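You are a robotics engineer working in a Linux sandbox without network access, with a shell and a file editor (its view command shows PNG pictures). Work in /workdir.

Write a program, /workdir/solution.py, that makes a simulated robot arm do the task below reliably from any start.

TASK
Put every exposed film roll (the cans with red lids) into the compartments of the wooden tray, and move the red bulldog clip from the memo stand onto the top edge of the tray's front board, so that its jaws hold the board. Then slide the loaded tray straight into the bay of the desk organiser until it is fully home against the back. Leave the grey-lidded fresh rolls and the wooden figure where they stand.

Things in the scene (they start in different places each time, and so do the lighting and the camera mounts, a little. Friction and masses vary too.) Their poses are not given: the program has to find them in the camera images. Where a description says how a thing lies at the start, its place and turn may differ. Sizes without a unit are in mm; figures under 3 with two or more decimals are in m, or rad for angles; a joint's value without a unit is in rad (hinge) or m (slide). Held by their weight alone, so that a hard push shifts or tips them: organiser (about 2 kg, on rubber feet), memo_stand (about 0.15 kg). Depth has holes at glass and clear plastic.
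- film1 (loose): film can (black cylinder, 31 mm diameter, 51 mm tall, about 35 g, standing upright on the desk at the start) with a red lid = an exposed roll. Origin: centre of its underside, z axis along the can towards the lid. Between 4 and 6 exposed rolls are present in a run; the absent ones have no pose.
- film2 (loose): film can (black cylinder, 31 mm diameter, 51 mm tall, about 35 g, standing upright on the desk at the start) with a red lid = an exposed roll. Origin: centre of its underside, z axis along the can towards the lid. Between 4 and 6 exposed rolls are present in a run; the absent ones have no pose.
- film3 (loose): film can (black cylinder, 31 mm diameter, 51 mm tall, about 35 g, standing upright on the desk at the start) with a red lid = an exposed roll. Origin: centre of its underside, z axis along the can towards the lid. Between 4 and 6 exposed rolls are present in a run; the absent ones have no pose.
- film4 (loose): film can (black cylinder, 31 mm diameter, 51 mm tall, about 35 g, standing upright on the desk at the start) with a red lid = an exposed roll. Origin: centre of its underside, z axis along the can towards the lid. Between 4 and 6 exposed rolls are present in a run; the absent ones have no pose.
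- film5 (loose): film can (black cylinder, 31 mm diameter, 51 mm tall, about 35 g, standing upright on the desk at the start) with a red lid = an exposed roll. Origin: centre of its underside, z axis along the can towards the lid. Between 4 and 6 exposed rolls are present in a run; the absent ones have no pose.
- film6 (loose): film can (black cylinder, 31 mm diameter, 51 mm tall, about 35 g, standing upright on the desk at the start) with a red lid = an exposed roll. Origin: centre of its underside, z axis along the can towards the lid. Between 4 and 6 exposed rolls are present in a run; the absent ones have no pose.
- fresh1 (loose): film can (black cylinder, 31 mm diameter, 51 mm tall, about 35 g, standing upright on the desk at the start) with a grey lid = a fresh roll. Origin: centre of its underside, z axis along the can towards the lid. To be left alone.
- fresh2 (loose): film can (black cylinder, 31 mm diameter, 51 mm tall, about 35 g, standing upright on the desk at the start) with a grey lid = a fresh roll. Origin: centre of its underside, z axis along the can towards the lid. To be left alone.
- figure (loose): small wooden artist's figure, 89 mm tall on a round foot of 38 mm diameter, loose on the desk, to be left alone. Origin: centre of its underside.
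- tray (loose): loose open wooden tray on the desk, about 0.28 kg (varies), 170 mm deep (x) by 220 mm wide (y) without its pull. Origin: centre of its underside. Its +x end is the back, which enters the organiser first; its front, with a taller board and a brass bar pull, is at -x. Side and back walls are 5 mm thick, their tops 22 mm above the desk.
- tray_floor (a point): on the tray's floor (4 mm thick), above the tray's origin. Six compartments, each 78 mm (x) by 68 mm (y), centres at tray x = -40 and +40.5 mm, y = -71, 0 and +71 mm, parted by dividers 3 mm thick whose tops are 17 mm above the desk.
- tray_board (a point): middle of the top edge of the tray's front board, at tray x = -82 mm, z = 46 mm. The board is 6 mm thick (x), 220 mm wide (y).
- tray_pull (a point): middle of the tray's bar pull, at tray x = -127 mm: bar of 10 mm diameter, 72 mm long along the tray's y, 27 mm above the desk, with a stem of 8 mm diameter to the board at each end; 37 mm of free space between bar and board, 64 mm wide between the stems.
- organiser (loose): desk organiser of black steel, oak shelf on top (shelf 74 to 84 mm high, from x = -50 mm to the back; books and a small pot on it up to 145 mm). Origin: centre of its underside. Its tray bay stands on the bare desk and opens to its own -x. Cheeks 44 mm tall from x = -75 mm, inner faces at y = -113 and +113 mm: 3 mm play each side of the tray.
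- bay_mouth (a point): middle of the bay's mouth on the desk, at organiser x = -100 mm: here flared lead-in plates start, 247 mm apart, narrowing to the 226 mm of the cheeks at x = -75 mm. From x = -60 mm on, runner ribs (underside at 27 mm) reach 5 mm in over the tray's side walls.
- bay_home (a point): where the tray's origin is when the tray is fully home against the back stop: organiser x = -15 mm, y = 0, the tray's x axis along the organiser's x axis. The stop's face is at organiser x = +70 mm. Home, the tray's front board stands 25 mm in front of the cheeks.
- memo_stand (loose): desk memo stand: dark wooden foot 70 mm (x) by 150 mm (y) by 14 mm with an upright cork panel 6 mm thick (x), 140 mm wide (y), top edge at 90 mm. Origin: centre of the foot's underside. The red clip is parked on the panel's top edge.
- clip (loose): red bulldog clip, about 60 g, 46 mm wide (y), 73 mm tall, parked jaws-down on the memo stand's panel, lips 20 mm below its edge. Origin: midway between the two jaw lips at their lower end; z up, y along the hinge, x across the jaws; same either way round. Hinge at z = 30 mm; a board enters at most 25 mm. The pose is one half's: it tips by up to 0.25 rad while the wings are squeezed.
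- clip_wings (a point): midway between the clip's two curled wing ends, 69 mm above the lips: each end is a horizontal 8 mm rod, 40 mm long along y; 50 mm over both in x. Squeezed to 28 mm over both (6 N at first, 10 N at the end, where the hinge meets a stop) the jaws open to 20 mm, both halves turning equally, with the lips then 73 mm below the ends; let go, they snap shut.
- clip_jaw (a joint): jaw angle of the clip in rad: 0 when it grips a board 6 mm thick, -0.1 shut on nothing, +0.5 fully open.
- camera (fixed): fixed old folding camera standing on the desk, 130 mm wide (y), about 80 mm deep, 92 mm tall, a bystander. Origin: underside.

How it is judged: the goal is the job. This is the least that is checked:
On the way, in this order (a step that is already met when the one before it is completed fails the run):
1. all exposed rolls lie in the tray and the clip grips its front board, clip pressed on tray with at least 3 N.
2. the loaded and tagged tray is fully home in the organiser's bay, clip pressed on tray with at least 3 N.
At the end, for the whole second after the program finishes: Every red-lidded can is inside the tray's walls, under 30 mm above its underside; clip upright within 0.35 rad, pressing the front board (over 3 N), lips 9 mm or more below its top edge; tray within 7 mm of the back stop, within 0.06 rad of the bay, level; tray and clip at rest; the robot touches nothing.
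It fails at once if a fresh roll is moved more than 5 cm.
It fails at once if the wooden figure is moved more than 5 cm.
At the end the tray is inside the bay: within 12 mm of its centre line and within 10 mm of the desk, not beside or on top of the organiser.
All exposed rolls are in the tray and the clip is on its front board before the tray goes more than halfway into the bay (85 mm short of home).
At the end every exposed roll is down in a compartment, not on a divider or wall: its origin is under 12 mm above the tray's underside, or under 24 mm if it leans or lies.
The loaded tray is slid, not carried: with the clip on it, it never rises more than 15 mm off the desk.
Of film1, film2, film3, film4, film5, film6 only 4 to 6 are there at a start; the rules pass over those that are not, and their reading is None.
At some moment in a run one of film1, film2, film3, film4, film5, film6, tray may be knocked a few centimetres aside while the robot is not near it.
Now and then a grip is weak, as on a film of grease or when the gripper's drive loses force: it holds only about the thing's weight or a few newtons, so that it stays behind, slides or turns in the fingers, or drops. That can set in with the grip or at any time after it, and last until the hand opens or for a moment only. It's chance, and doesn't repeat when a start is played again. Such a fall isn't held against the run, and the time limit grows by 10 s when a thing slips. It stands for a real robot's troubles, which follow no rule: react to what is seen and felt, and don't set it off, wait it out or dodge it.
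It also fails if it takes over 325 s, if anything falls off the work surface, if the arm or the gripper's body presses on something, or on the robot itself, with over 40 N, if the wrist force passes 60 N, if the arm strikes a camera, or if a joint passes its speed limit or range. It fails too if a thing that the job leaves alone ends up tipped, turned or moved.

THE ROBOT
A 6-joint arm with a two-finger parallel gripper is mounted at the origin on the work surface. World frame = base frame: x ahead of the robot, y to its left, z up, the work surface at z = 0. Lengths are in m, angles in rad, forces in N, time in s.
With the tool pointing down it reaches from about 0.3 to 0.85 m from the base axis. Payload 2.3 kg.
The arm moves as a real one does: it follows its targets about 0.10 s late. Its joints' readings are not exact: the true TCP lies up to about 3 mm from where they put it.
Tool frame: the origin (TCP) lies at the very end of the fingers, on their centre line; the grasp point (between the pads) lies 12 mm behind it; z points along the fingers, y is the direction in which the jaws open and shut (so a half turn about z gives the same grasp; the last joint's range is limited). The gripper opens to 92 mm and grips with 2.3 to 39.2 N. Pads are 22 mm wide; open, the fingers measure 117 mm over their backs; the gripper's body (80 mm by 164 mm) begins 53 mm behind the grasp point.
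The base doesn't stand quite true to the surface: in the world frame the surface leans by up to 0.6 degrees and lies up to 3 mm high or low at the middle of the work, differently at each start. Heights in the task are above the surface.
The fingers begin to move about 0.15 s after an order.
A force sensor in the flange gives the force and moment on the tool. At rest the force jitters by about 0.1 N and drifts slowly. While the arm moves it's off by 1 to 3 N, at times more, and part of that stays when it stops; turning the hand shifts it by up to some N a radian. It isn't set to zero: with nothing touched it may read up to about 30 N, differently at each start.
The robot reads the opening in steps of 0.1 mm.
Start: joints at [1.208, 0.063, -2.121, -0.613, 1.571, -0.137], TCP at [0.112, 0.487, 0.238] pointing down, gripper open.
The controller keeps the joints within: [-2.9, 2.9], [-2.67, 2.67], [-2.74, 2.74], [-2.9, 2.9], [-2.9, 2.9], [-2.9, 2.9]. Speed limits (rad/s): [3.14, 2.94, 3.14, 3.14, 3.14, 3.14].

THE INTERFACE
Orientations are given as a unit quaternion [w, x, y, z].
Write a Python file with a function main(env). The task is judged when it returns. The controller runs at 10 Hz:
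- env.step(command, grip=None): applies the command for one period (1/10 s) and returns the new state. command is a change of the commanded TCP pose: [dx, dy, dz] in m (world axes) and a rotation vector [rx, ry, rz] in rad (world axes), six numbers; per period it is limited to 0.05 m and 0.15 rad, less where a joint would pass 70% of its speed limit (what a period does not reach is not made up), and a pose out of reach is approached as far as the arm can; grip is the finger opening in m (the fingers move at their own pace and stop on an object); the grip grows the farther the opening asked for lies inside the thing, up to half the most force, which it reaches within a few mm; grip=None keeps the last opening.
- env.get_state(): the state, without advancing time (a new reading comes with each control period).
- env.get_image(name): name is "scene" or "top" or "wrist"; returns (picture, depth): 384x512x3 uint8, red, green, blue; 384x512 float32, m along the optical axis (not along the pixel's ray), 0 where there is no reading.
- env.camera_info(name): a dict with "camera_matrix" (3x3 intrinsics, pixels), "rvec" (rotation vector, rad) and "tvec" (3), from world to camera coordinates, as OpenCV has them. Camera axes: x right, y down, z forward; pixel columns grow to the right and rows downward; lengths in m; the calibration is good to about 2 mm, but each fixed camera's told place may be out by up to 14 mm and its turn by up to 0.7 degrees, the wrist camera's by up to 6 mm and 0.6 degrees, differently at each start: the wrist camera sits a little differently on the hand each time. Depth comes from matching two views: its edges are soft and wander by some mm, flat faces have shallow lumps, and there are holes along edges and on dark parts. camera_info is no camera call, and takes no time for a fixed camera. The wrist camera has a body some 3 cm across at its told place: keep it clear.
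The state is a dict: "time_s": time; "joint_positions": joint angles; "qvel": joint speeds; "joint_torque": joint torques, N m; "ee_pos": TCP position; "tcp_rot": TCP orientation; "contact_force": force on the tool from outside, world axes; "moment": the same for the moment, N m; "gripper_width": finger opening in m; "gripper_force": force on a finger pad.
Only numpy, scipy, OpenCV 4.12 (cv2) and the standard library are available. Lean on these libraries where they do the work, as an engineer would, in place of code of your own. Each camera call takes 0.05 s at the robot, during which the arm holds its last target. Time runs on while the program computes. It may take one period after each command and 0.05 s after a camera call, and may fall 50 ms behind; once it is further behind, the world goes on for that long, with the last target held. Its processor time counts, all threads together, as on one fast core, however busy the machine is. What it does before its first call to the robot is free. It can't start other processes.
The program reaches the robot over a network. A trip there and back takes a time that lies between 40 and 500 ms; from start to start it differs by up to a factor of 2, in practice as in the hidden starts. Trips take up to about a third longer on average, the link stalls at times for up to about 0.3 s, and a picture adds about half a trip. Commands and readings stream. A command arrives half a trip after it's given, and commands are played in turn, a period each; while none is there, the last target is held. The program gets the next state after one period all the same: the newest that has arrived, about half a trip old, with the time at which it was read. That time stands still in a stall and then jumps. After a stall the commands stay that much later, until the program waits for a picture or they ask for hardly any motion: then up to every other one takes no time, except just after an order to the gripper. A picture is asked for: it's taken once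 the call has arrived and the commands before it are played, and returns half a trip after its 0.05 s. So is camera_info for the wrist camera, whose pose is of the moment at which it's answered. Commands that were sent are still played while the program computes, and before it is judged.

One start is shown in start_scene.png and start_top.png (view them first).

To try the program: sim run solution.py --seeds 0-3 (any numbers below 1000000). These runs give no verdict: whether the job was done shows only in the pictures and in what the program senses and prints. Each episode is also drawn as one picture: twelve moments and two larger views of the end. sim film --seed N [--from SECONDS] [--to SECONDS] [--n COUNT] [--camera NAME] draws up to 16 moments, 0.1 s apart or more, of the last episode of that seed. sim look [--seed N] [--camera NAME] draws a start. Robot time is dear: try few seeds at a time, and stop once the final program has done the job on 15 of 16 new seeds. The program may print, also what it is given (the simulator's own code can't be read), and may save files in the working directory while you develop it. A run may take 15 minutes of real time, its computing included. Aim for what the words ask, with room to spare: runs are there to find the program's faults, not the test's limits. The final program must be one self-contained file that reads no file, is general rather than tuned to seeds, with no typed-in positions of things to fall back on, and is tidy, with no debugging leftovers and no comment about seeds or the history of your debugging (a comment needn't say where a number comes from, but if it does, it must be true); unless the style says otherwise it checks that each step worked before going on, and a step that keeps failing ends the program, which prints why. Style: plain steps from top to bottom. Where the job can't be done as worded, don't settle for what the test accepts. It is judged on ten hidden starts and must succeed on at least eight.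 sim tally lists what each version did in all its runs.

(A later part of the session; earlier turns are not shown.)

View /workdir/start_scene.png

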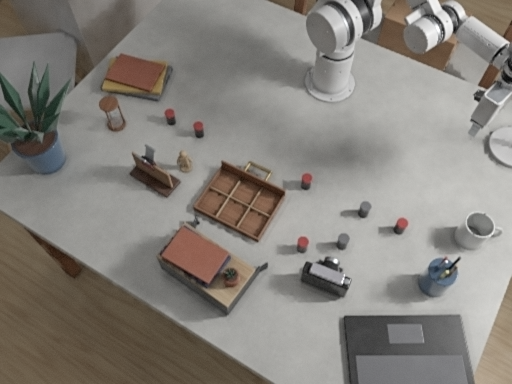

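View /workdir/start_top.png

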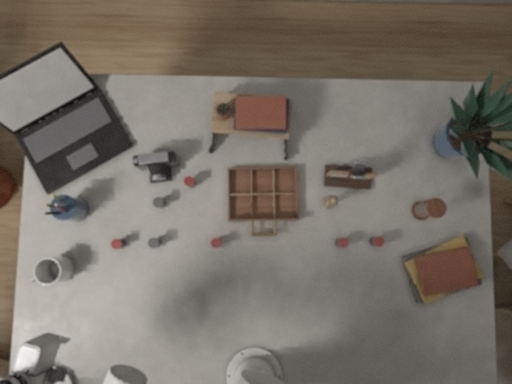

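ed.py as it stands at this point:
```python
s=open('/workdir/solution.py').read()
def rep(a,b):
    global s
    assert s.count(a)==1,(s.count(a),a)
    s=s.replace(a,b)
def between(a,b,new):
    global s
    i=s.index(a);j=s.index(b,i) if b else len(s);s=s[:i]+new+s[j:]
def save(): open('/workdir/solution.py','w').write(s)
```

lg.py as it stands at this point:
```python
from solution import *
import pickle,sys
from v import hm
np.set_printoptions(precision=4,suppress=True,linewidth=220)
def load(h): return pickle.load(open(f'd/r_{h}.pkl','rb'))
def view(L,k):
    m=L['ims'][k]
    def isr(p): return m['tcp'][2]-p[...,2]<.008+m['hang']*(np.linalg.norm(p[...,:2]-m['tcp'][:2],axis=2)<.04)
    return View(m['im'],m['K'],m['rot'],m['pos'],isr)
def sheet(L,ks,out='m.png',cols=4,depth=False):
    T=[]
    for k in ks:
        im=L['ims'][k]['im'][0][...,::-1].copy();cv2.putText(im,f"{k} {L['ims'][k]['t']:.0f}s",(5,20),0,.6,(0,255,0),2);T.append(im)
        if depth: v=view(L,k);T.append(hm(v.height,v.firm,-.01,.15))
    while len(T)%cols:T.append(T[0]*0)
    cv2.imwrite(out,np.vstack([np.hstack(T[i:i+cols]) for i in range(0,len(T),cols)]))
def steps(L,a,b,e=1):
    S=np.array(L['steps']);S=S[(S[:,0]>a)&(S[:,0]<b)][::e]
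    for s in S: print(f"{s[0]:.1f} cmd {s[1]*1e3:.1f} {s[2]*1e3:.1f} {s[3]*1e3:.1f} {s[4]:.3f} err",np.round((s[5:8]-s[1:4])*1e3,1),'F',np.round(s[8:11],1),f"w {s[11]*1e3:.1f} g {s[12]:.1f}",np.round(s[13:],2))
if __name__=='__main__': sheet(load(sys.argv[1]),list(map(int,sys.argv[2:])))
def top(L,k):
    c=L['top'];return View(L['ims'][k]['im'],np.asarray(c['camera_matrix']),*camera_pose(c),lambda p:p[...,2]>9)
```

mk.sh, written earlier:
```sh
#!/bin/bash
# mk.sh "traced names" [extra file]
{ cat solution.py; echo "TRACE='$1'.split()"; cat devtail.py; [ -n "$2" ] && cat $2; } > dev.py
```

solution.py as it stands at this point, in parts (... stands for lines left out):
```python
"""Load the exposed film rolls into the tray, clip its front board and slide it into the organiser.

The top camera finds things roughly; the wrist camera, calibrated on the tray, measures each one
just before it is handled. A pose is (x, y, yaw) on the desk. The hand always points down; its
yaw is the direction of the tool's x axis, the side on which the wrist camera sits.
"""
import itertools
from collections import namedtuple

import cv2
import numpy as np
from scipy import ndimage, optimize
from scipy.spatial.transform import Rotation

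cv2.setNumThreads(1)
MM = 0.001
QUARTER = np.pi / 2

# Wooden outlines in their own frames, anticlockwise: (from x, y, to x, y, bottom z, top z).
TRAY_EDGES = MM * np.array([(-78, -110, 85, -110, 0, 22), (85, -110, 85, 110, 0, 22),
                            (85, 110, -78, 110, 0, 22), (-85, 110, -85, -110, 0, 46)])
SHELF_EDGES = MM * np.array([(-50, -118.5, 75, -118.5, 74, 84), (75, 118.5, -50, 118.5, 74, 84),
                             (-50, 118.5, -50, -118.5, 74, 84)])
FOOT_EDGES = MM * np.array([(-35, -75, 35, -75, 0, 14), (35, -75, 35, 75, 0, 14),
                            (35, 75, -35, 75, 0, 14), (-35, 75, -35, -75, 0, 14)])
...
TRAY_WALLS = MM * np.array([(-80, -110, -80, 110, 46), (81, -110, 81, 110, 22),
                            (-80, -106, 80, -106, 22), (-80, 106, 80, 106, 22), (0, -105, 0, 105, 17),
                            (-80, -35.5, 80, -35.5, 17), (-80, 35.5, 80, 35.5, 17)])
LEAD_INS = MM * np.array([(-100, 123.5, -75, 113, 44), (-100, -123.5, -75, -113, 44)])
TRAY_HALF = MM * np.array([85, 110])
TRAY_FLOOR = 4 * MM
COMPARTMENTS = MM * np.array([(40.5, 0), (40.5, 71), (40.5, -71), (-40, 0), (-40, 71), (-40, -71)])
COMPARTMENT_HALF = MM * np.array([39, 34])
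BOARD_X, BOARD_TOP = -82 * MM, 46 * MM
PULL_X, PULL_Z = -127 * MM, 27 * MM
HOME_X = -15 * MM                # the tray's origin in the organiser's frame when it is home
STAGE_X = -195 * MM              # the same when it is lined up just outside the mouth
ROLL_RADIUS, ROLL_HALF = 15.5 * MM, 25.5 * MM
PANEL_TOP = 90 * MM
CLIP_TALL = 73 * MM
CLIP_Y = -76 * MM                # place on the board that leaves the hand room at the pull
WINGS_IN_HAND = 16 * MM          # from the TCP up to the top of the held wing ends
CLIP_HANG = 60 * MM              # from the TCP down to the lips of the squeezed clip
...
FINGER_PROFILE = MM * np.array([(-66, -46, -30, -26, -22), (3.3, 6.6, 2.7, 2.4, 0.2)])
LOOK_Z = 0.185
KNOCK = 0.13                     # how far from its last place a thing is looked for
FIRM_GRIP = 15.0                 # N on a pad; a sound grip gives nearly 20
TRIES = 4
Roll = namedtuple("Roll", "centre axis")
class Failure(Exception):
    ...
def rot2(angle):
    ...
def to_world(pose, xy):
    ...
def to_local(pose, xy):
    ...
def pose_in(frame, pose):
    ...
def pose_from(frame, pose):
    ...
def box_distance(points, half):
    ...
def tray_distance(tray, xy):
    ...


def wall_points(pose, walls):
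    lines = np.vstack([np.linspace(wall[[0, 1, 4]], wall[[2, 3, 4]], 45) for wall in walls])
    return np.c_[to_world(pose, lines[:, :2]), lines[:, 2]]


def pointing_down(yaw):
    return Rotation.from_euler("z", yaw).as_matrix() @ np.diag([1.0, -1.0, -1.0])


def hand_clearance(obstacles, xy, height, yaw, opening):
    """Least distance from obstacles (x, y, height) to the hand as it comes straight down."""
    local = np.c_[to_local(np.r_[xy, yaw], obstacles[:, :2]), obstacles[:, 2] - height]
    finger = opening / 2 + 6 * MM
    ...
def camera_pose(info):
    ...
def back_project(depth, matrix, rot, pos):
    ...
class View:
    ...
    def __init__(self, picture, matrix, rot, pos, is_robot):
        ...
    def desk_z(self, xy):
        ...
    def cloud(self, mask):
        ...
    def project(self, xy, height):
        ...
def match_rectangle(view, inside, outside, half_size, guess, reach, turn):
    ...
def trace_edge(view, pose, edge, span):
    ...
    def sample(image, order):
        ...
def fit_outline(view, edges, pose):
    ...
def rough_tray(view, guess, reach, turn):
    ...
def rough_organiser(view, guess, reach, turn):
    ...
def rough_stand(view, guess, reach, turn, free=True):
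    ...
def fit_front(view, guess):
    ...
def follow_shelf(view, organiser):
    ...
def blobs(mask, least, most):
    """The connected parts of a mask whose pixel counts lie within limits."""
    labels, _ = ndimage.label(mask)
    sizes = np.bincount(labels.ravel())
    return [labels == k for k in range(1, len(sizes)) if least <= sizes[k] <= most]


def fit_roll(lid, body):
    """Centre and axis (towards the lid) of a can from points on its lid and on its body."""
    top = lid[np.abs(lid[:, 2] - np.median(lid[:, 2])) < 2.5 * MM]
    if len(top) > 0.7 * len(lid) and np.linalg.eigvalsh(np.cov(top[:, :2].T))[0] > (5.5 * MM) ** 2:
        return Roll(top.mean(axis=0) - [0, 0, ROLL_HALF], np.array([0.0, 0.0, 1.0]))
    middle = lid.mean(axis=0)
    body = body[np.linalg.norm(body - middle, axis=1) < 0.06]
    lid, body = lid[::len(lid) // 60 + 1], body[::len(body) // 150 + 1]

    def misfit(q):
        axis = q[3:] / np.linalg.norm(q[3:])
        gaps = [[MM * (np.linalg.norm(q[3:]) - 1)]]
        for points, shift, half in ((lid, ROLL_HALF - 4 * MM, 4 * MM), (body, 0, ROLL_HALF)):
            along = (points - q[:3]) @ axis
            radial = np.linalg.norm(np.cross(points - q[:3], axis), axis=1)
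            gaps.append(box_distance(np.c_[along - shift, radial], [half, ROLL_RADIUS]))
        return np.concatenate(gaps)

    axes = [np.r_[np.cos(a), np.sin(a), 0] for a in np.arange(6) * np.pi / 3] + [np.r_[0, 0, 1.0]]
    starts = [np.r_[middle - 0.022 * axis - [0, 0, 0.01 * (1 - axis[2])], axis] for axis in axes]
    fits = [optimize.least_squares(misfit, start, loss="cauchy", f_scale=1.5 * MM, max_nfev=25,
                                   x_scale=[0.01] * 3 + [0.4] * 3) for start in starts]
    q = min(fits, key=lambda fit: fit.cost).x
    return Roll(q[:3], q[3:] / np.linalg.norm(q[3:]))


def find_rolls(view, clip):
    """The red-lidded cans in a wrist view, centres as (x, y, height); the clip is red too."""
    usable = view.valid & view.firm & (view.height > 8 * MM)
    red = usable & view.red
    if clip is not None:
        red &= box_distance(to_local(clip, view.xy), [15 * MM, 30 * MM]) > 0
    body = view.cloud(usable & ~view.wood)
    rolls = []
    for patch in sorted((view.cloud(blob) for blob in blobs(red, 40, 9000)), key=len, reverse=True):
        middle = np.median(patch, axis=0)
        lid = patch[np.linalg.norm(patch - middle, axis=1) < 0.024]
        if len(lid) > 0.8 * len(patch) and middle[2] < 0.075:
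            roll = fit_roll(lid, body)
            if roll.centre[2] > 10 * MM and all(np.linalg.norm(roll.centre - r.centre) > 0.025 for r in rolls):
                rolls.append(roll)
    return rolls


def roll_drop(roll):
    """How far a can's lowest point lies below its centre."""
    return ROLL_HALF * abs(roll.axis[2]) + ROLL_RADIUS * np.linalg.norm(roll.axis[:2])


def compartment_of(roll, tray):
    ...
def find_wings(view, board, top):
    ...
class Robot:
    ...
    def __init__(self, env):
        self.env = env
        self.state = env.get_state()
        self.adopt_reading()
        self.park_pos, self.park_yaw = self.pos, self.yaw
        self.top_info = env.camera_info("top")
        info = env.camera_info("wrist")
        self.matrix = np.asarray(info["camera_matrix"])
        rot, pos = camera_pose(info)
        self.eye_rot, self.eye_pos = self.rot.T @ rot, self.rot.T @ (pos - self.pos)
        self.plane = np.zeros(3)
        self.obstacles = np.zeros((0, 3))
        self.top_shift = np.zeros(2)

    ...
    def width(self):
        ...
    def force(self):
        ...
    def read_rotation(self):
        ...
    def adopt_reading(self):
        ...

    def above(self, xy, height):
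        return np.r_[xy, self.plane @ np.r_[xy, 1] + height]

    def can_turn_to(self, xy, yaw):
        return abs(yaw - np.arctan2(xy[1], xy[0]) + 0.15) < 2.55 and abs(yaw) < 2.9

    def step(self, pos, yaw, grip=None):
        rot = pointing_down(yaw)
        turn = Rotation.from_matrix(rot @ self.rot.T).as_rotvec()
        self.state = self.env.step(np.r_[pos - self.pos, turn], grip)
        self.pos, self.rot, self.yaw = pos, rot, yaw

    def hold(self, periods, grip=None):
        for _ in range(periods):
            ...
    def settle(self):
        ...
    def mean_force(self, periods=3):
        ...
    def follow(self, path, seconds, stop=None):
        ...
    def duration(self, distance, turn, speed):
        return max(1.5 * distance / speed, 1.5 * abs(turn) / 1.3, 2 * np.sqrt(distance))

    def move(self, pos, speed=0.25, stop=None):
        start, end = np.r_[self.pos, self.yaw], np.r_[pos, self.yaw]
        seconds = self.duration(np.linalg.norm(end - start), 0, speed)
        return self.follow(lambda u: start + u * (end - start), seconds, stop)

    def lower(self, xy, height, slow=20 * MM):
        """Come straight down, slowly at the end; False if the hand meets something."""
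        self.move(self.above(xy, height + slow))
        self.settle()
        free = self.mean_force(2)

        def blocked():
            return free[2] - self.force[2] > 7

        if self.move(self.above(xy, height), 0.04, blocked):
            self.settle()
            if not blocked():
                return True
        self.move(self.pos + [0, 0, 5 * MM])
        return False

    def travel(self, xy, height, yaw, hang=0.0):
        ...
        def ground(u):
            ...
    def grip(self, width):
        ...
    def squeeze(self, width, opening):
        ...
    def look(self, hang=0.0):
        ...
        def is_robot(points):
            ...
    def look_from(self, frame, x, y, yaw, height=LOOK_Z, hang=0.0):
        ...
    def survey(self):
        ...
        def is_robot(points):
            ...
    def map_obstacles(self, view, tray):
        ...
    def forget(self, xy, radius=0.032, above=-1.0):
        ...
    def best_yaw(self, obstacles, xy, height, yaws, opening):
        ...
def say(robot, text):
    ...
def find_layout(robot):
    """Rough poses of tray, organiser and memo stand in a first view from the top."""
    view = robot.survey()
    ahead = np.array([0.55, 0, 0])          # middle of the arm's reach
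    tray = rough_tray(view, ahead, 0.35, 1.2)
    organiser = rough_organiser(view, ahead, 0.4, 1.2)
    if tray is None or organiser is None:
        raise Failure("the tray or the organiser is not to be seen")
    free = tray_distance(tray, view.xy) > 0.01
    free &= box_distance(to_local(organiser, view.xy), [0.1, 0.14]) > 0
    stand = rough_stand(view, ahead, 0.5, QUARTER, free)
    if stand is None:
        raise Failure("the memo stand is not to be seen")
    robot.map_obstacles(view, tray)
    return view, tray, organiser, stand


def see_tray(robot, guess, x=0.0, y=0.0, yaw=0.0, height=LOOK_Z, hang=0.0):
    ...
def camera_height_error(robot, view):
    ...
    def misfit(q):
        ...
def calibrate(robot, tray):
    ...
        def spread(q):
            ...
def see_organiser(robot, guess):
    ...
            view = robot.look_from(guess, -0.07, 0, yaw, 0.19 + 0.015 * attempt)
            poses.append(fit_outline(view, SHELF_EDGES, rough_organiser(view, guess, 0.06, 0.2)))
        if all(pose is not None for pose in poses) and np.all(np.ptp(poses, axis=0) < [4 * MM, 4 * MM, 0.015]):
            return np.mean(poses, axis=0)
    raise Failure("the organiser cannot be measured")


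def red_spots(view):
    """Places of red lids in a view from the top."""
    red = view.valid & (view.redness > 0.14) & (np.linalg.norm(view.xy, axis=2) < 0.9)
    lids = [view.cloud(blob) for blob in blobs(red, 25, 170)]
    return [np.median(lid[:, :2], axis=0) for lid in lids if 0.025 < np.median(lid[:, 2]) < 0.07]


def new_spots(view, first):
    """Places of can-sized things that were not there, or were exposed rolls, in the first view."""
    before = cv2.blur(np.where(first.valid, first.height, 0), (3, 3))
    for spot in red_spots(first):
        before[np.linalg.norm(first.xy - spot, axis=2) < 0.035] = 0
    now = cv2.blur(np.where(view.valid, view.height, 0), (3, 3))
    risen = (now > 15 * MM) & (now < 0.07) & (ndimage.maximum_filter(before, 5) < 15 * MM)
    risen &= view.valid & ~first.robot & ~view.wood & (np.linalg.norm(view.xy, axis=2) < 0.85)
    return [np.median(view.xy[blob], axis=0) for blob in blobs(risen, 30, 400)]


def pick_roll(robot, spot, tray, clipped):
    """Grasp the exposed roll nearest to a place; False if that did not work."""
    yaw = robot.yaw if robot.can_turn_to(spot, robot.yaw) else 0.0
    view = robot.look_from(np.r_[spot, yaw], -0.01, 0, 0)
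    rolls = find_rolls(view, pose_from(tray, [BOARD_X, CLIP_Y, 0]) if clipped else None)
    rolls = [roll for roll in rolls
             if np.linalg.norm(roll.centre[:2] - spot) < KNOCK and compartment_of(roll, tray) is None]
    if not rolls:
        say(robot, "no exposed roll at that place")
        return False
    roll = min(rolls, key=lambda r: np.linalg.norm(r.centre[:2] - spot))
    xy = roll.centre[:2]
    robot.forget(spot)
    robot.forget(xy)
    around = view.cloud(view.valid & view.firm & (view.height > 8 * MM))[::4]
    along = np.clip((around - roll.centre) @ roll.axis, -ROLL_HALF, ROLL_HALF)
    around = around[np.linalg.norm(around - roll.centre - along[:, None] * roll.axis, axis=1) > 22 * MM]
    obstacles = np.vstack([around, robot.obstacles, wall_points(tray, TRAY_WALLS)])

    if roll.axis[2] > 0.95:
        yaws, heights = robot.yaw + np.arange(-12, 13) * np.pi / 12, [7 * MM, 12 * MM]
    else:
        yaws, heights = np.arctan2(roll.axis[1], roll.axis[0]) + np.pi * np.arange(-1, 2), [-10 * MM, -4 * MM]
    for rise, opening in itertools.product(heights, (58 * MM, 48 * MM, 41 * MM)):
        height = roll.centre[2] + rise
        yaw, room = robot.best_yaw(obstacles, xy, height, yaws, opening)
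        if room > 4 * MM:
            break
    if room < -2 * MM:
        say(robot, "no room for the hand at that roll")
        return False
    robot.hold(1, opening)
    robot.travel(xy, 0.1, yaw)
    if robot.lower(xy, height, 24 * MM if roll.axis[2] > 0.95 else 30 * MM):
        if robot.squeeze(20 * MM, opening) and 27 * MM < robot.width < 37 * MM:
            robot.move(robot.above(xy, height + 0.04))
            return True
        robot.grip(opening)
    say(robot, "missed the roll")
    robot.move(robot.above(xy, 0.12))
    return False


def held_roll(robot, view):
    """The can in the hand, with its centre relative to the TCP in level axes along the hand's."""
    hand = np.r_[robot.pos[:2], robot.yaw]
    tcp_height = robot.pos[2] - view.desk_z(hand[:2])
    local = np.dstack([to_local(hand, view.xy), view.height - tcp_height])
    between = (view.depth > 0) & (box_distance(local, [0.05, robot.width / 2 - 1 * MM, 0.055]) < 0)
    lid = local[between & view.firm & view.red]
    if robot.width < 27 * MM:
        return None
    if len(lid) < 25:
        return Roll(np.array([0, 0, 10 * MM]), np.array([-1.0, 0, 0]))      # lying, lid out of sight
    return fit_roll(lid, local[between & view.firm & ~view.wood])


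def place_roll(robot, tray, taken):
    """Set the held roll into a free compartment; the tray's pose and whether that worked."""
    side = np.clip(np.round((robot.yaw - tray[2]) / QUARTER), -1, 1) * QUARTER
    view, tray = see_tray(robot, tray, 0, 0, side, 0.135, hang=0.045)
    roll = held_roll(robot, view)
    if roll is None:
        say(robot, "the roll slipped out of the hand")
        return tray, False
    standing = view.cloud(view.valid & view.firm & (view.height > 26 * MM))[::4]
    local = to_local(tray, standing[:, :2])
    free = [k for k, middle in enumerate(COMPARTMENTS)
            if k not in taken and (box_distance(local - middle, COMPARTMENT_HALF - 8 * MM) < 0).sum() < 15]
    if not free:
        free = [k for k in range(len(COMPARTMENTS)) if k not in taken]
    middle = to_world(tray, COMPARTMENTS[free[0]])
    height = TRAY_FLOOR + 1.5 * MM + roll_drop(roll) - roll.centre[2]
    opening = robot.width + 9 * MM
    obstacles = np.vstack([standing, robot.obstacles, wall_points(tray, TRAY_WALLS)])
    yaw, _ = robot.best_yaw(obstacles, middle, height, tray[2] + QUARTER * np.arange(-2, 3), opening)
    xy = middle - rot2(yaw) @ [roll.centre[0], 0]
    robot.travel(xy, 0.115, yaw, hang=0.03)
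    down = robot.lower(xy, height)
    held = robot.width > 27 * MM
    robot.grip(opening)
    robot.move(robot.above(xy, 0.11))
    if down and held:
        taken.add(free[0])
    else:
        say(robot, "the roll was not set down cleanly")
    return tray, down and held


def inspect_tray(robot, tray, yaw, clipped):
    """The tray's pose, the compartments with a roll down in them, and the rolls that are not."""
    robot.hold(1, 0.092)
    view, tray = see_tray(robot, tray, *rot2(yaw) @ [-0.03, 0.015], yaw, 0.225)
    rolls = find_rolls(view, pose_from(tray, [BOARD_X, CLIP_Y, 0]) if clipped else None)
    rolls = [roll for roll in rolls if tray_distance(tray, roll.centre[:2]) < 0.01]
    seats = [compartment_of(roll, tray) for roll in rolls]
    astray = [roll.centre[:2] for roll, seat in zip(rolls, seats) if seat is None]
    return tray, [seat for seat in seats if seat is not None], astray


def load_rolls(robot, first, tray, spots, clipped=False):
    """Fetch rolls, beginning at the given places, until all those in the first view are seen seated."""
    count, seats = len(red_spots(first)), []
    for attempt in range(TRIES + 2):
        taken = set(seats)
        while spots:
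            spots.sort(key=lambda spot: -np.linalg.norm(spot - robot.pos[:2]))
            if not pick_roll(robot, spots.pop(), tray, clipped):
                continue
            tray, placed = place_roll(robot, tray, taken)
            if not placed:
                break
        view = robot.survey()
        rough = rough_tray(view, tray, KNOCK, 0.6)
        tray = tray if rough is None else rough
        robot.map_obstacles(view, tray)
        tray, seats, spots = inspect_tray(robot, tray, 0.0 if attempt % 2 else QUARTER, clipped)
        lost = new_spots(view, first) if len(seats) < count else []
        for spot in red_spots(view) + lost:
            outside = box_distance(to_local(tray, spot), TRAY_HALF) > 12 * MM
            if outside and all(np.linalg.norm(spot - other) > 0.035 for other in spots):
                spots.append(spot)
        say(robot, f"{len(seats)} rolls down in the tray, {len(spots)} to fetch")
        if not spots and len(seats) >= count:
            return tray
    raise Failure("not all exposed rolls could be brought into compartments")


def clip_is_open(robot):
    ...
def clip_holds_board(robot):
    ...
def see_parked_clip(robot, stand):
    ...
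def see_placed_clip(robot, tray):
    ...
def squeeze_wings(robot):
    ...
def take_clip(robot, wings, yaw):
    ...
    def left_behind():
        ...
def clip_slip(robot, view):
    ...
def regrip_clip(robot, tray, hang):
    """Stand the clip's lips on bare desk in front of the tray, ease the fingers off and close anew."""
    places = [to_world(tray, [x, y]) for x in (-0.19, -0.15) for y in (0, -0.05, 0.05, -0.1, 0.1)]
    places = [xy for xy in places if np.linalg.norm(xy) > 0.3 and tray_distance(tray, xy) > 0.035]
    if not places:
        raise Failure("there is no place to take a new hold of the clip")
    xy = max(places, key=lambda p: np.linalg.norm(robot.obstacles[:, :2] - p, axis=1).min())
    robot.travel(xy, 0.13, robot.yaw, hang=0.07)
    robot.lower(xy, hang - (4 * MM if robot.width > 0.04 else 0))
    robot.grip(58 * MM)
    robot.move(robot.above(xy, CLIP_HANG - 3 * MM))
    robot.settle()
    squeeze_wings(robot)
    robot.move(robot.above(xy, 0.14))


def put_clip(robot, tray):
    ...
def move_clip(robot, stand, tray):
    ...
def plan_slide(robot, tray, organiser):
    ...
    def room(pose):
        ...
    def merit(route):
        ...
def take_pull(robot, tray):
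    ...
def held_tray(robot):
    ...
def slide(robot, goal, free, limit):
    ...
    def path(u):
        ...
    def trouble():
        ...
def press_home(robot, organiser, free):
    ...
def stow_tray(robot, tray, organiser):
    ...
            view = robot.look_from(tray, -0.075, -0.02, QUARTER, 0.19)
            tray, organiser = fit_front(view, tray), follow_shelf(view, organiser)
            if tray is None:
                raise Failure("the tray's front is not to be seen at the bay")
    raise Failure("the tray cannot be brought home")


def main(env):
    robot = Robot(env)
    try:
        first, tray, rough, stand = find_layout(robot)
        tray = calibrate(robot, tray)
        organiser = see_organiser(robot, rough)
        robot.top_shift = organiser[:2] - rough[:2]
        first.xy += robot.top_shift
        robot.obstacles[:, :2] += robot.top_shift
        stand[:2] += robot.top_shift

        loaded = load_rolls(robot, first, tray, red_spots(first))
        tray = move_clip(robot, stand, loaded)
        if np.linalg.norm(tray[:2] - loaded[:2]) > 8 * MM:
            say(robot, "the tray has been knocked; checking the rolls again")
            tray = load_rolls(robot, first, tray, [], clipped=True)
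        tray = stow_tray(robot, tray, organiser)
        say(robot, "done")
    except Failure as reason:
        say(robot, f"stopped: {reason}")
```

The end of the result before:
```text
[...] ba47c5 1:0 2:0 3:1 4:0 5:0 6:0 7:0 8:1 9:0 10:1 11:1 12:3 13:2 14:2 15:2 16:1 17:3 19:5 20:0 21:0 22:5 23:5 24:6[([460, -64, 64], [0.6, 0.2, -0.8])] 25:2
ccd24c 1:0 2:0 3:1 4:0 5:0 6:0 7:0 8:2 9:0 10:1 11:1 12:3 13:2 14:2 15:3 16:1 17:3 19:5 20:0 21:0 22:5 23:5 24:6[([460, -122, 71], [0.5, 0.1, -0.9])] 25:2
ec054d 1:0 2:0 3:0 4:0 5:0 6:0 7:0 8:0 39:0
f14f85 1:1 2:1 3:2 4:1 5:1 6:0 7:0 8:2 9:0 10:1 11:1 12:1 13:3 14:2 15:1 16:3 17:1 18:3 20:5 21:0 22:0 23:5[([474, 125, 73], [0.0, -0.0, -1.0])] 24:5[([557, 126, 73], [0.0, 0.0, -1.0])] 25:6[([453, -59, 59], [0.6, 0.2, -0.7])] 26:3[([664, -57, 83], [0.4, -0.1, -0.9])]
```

```bash
cd /workdir; python3 - <<'E'
from ed import *
between("def pick_roll","    around = view.cloud",'''def see_roll(robot, spot, tray, clipped):
    """A view from above the loose exposed roll nearest to a place, and that roll or None."""
    for _ in range(2):
        yaw = robot.yaw if robot.can_turn_to(spot, robot.yaw) else 0.0
        view = robot.look_from(np.r_[spot, yaw], -0.01, 0, 0)
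        rolls = [roll for roll in find_rolls(view, tray, clipped) if compartment_of(roll, tray) is None]
        gaps = [np.linalg.norm(roll.centre[:2] - spot) for roll in rolls]
        if min(gaps, default=KNOCK) >= KNOCK:
            return view, None
        roll = rolls[np.argmin(gaps)]
        robot.forget(spot)
        spot = roll.centre[:2]
        if min(gaps) < 0.035:
            break
    return view, roll


def pick_roll(robot, spot, tray, clipped):
    """Grasp the exposed roll nearest to a place; False if that did not work."""
    view, roll = see_roll(robot, spot, tray, clipped)
    if roll is None:
        say(robot, "no exposed roll at that place")
        return False
    xy = roll.centre[:2]
    robot.forget(xy)
''')
rep('''def find_rolls(view, clip):
    """The red-lidded cans in a wrist view, centres as (x, y, height); the clip is red too."""''','''def find_rolls(view, tray, clipped):
    """The red-lidded cans in a wrist view, centres as (x, y, height); a clip on the tray is red too."""''')
rep('''    if clip is not None:
        red &= box_distance(to_local(clip, view.xy), [15 * MM, 30 * MM]) > 0''','''    if clipped:
        red &= box_distance(to_local(tray, view.xy) - [BOARD_X, CLIP_Y], [16 * MM, 30 * MM]) > 0''')
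rep('''    rolls = find_rolls(view, pose_from(tray, [BOARD_X, CLIP_Y, 0]) if clipped else None)
    rolls = [roll for roll in rolls if tray_d''','''    rolls = [roll for roll in find_rolls(view, tray, clipped) if tray_d''')
between("    free = [k for k, middle","    height = TRAY_FLOOR",'''    filled = [(box_distance(local - middle, COMPARTMENT_HALF - 8 * MM) < 0).sum() > 15 for middle in COMPARTMENTS]
    seat = min(range(len(COMPARTMENTS)), key=lambda k: (k in taken, filled[k]))
    middle = to_world(tray, COMPARTMENTS[seat])
''')
rep("taken.add(free[0])","taken.add(seat)")
rep('''            tray = load_rolls(robot, first, tray, [], clipped=True)
        tray = stow_tray(robot, tray, organiser)
''','''            tray = load_rolls(robot, first, tray, [], clipped=True)
            robot.forget(to_world(tray, [BOARD_X, CLIP_Y]), 0.06, above=0.03)
        tray = stow_tray(robot, tray, organiser)
        check_clip(robot, tray)
''')
rep('''def main(env):''','''def check_clip(robot, tray):
    """See that the clip still sits deep on the board of the stowed tray."""
    robot.grip(0.07)
    view = robot.look_from(tray, -0.09, -0.05, QUARTER, 0.19)
    wings = find_wings(view, pose_from(tray, [BOARD_X, 0, 0]), BOARD_TOP)
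    if wings is None or BOARD_TOP + CLIP_TALL - wings[2] < 10 * MM:
        raise Failure("the clip is no longer seated on the board")


def main(env):''')
save()
E
cat > x4.py <<'E'
_m2=_main
def _main(env):
    R=[];i=Robot.__init__
    def init(s,e): i(s,e);R.append(s)
    Robot.__init__=init
    _m2(env);R[0].survey()
E
cat > x5.py <<'E'
_mc=move_clip
def move_clip(robot,stand,tray): return _mc(robot,stand,tray)+[.009,0,0]
E
(echo "DROPS={1:.24,4:.05};SHUT=False"; cat x3.py x4.py x5.py) > x3a.py; ./mk.sh "held_roll new_spots" x3a.py; sim run dev.py --seeds 101;(echo "DROPS={2:.10,5:.03};SHUT=False"; cat x3.py x4.py) > x3a.py; ./mk.sh "held_roll new_spots" x3a.py; sim run dev.py --seeds 8
```

```text
seed 101: ran (186.59 s, 5.04 s of it while the program computed)
  peaks (forces smoothed over 0.04 s; joint_speed as a share of its limit): {'wrist_N': 29.36, 'joint_speed': 0.41}
  printed:
      DROP 23.3583
          . held_roll 9 25.2 None
      25.4 s  the roll slipped out of the hand
          . new_spots 11 33.2 [array([0.4644, 0.1625])]
      33.4 s  0 rolls down in the tray, 5 to fetch
          . held_roll 13 42.5 Roll(centre=array([-0.0001, -0.0002,  0.0103]), axis=array([-0.9998,  0.0055,  0.0191]))
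          . held_roll 15 57.2 Roll(centre=array([ 0.0009, -0.0004, -0.0067]), axis=array([0., 0., 1.]))
      DROP 73.7
          . held_roll 18 74.5 None
      74.8 s  the roll slipped out of the hand
          . new_spots 20 82.0 [array([ 0.5824, -0.0105]), array([ 0.496 , -0.0511])]
      82.3 s  3 rolls down in the tray, 2 to fetch
          . held_roll 22 92.7 Roll(centre=array([ 0.0022, -0.0003, -0.0069]), axis=array([0., 0., 1.]))
          . held_roll 24 107.7 Roll(centre=array([ 0.0007, -0.0003, -0.007 ]), axis=array([0., 0., 1.]))
     121.1 s  5 rolls down in the tray, 0 to fetch
     139.2 s  the clip's lips are 15 mm below the board's edge
     139.2 s  the tray has been knocked; checking the rolls again
     146.7 s  5 rolls down in the tray, 0 to fetch
     146.7 s  tray 198.6 mm short of home, -29.4 mm aside, turned -0.326 rad
     156.9 s  tray 199.4 mm short of home, -1.8 mm aside, turned -0.014 rad
     179.4 s  tray -0.9 mm short of home, 0.4 mm aside, turned 0.001 rad
     181.1 s  done
    log 28fe7a
seed 101 drawn, picture: /workdir/pics/film_29_101.png
1 run
seed 8: ran (153.22 s, 3.69 s of it while the program computed)
  peaks (forces smoothed over 0.04 s; joint_speed as a share of its limit): {'wrist_N': 1.75, 'joint_speed': 0.43}
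  printed:
          . held_roll 9 27.5 Roll(centre=array([ 0.001 , -0.0002, -0.007 ]), axis=array([0., 0., 1.]))
      DROP 40.6167
          . held_roll 12 41.5 None
      41.8 s  the roll slipped out of the hand
          . new_spots 14 49.6 [array([ 0.5916, -0.1294])]
      49.8 s  2 rolls down in the tray, 4 to fetch
          . held_roll 16 59.7 Roll(centre=array([ 0.001 , -0.0004, -0.0066]), axis=array([0., 0., 1.]))
          . held_roll 18 73.8 Roll(centre=array([ 0.0007, -0.0003, -0.0068]), axis=array([0., 0., 1.]))
      DROP 87.7333
          . held_roll 20 88.5 None
      88.8 s  the roll slipped out of the hand
          . new_spots 22 96.5 [array([ 0.5916, -0.1284]), array([0.4991, 0.0138])]
      96.8 s  4 rolls down in the tray, 1 to fetch
          . held_roll 24 109.5 Roll(centre=array([ 0.0021, -0.0003, -0.0067]), axis=array([0., 0., 1.]))
          . new_spots 26 123.5 [array([ 0.5918, -0.1284]), array([0.4989, 0.0138])]
     123.8 s  5 rolls down in the tray, 0 to fetch
          . new_spots 28 131.6 [array([ 0.5917, -0.1284]), array([0.4991, 0.0137])]
     131.8 s  5 rolls down in the tray, 0 to fetch
          . new_spots 30 139.6 [array([ 0.5921, -0.1301]), array([0.5001, 0.0136])]
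     139.8 s  5 rolls down in the tray, 0 to fetch
          . new_spots 32 147.7 [array([ 0.5915, -0.1319]), array([0.4995, 0.0136])]
     147.9 s  5 rolls down in the tray, 0 to fetch
     147.9 s  stopped: not all exposed rolls could be brought into compartments
    log f3b133
seed 8 drawn, picture: /workdir/pics/film_30_8.png
1 run
```

```bash
cd /workdir; python3 -c "
from lg import *
L=load('f3b133');sheet(L,[12,14,20,22,25,26,28,30]);a=cv2.imread('m.png');L=load('28fe7a');sheet(L,[0,13,18,20,len(L['ims'])-3,len(L['ims'])-2,len(L['ims'])-1,26]);cv2.imwrite('m.png',np.vstack([a,cv2.imread('m.png')]))"
```

View /workdir/m.png

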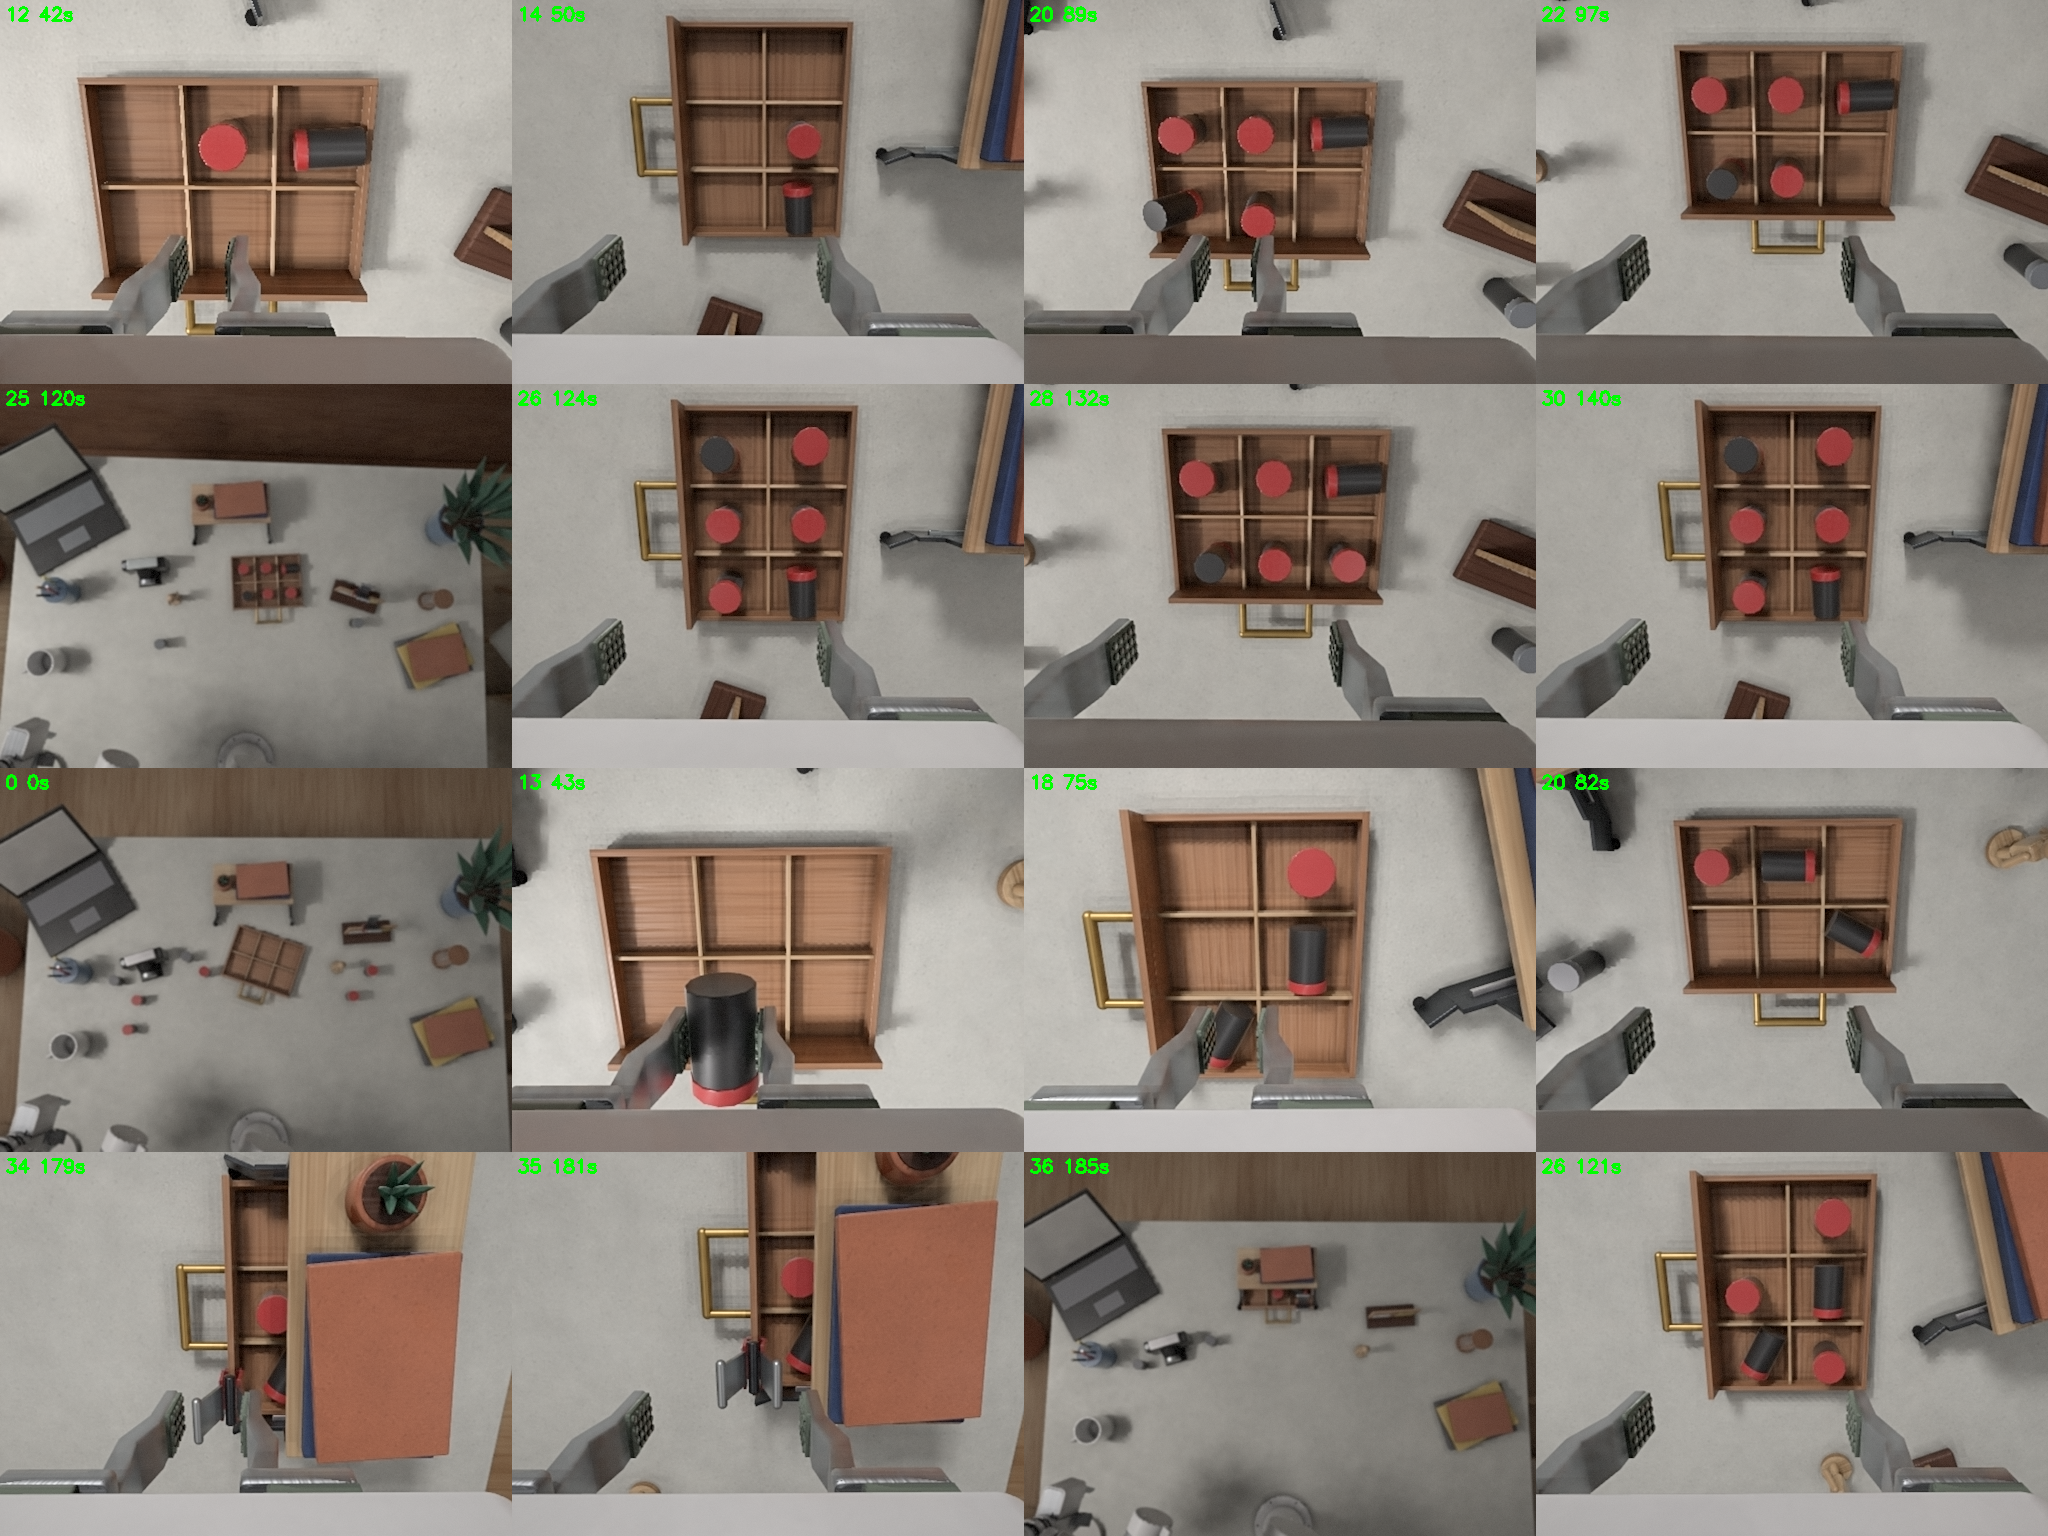

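```bash
cd /workdir; python3 - <<'E'
from ed import *
rep("from scipy.spatial.transform","from scipy.spatial import KDTree\nfrom scipy.spatial.transform")
rep('''def pointing_down(yaw):
    return Rotation.from_euler("z", yaw).as_matrix() @ np.diag([1.0, -1.0, -1.0])
''','''def tool_rotation(yaw, tilt):
    """Fingers down, then swung by `tilt` towards the camera's side."""
    return Rotation.from_euler("ZY", [yaw, -tilt]).as_matrix() @ np.diag([1.0, -1.0, -1.0])
''')
rep('''    def step(self, pos, yaw, grip=None):
        rot = pointing_down(yaw)
''','''    def step(self, pos, yaw, grip=None):
        rot = tool_rotation(yaw, self.tilt)
''')
rep('''        self.plane = np.zeros(3)
        self.obstacles = np.zeros((0, 3))
        self.top_shift = np.zeros(2)
''','''        self.tilt = 0.0
        self.plane = np.zeros(3)                # the desk, z = plane . (x, y, 1)
        self.obstacles = np.zeros((0, 3))       # (x, y, height)
        self.bystanders = None                  # tree of the places of all that is to be left alone
        self.top_shift = np.zeros(2)            # correction to the top camera's place
''')
rep('''    def lower(self''','''    def tilt_to(self, angle):
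        for self.tilt in np.linspace(self.tilt, angle, 16)[1:]:
            self.hold(1)

    def lower(self''')
rep("The hand always points down; its\nyaw is","The hand works pointing down; its\nyaw is")
rep('''def fit_roll(lid, body):
    """Centre and axis (towards the lid) of a can from points on its lid and on its body."""
    top = lid[np.abs(lid[:, 2] - np.median(lid[:, 2])) < 2.5 * MM]
    if len(top) > 0.7 * len(lid) and np.linalg.eigvalsh(np.cov(top[:, :2].T))[0] > (5.5 * MM) ** 2:
        return Roll(top.mean(axis=0) - [0, 0, ROLL_HALF], np.array([0.0, 0.0, 1.0]))
''','''def standing_centre(points):
    """Centre of the standing can of which these points are the top, or None if they are no such disc."""
    top = points[np.abs(points[:, 2] - np.median(points[:, 2])) < 2.5 * MM]
    if len(top) < 0.7 * len(points):
        return None
    narrow, wide = np.linalg.eigvalsh(np.cov(top[:, :2].T))
    return top.mean(axis=0) - ROLL_HALF * UP if narrow > (5.5 * MM) ** 2 and wide < (11 * MM) ** 2 else None


def fit_roll(lid, body):
    """Centre and axis (towards the lid) of a can from points on its lid and on its body."""
    centre = standing_centre(lid)
    if centre is not None:
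        return Roll(centre, UP)
''')
rep("QUARTER = np.pi / 2\n","QUARTER = np.pi / 2\nUP = np.array([0.0, 0.0, 1.0])\n")
rep("+ [np.r_[0, 0, 1.0]]","+ [UP]")
rep('''def roll_drop''','''def find_upturned(view, bystanders):
    """Cans that stand on their lids: tops that are not red, away from the things to be left alone."""
    tops = view.valid & view.firm & ~view.red & (view.height > 48.5 * MM) & (view.height < 0.075)
    centres = [standing_centre(view.cloud(blob)) for blob in blobs(tops, 300, 4000)]
    return [Roll(centre, -UP) for centre in centres
            if centre is not None and bystanders.query(centre[:2])[0] > 12 * MM]


def roll_drop''')
between("def new_spots","def see_roll",'''def new_spots(view, bystanders):
    """Places of dark can-sized things in a view from the top that are not to be left alone."""
    height = cv2.blur(np.where(view.valid, view.height, 0), (3, 3))
    new = view.valid & ~view.wood & (height > 15 * MM) & (height < 0.07)
    new &= np.abs(np.linalg.norm(view.xy, axis=2) - 0.54) < 0.31       # within reach
    new[new] = bystanders.query(view.xy[new])[0] > 12 * MM
    return [np.median(view.xy[blob], axis=0) for blob in blobs(new, 25, 400)]


''')
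rep('''        gaps = [np.linalg.norm(roll.centre[:2] - spot) for roll in rolls]
''','''        rolls += [roll for roll in find_upturned(view, robot.bystanders)
                  if np.linalg.norm(roll.centre[:2] - spot) < 0.03]
        gaps = [np.linalg.norm(roll.centre[:2] - spot) for roll in rolls]
''')
rep('''"""Grasp the exposed roll nearest to a place; False if that did not work."""''','''"""Grasp and lift the exposed roll nearest to a place; that roll, or None if it did not work."""''')
rep('''at that place")
        return False''','''at that place")
        return None''')
rep('''at that roll")
        return False''','''at that roll")
        return None''')
rep('''height + 0.04))
            return True''','''height + 0.04))
            return roll''')
rep('''    robot.move(robot.above(xy, 0.12))
    return False
''','''    robot.move(robot.above(xy, 0.12))
    return None


def bare_place(robot, tray):
    """A roomy place on the desk between the robot and the tray."""
    def room(xy):
        nearest = np.linalg.norm(robot.obstacles[:, :2] - xy, axis=1).min()
        return min(nearest, tray_distance(tray, xy) + 0.03, 0.15) - 0.05 * np.linalg.norm(xy - tray[:2])

    return max((rot2(bearing) @ [radius, 0] for radius in (0.32, 0.35, 0.38)
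                for bearing in np.linspace(-1, 1, 21)), key=room)


def lay_down(robot, tray):
    """Let the held, upturned roll fall on its side by releasing it aslant just above the desk."""
    xy = bare_place(robot, tray)
    robot.travel(xy, 0.14, np.arctan2(xy[1], xy[0]) + np.copysign(QUARTER, robot.yaw), hang=0.045)
    robot.tilt_to(0.8)
    robot.move(robot.above(xy, 0.042), 0.15)
    robot.settle()
    robot.grip(0.055)
    robot.move(robot.above(xy, 0.14))
    robot.tilt_to(0.0)
''')
rep("    if roll.axis[2] > 0.95:\n        yaws","    standing = abs(roll.axis[2]) > 0.95\n    if standing:\n        yaws")
rep("24 * MM if roll.axis[2] > 0.95 else 30 * MM","24 * MM if standing else 30 * MM")
rep('''    rolls = [roll for roll in find_rolls(view, tray, clipped) if tray_d''','''    rolls = find_rolls(view, tray, clipped) + find_upturned(view, robot.bystanders)
    rolls = [roll for roll in rolls if tray_d''')
between("def load_rolls","        view = robot.survey()\n        rough",'''def load_rolls(robot, tray, spots, count, clipped=False):
    """Fetch rolls, beginning at the given places, until `count` are seen down in compartments."""
    seats = []
    for attempt in range(2 * TRIES):
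        taken, placed = set(seats), True
        while spots and placed:
            spots = sorted(spots, key=lambda spot: -np.linalg.norm(spot - robot.pos[:2]))
            roll = pick_roll(robot, spots.pop(), tray, clipped)
            if roll is not None and roll.axis[2] < -0.95:
                say(robot, "that roll is upside down")
                lay_down(robot, tray)
                placed = False
            elif roll is not None:
                tray, placed = place_roll(robot, tray, taken)

''')
rep("new_spots(view, first) if","new_spots(view, robot.bystanders) if")
between("    places = [to_world(tray","    robot.travel(xy, 0.13, robot.yaw",'''    xy = bare_place(robot, tray)
''')
rep("lips on bare desk in front of the tray,","lips on the desk,")
rep('''"""Rough poses of tray, organiser and memo stand in a first view from the top."""''','''"""Places of the exposed rolls and rough poses of tray, organiser and memo stand, from the top."""''')
rep("    return view, tray, organiser, stand","    return red_spots(view), tray, organiser, stand")
rep('''def red_spots(view):
    """Places of red lids in a view from the top."""
    red = view.valid & (view.redness > 0.14) & (np.linalg.norm(view.xy, axis=2) < 0.9)
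    lids = [view.cloud(blob) for blob in blobs(red, 25, 170)]
    return [np.median(lid[:, :2], axis=0) for lid in lids if 0.025 < np.median(lid[:, 2]) < 0.07]
''','''@@RS''')
i=s.index('@@RS');import ed
j=ed.s.index('def see_roll');i=ed.s.index('@@RS');blk=ed.s[i:j];ed.s=ed.s[:i]+ed.s[j:]
blk=blk.replace('@@RS','''def red_spots(view):
    """Places of red lids in a view from the top."""
    red = view.valid & (view.redness > 0.14) & (np.linalg.norm(view.xy, axis=2) < 0.9)
    lids = [view.cloud(blob) for blob in blobs(red, 25, 170)]
    return [np.median(lid[:, :2], axis=0) for lid in lids if 0.025 < np.median(lid[:, 2]) < 0.07]
''') if False else None
E
grep -c "@@RS" solution.py
```

```text
0
Traceback (most recent call last):
  File "<stdin>", line 144, in <module>
ValueError: substring not found
```

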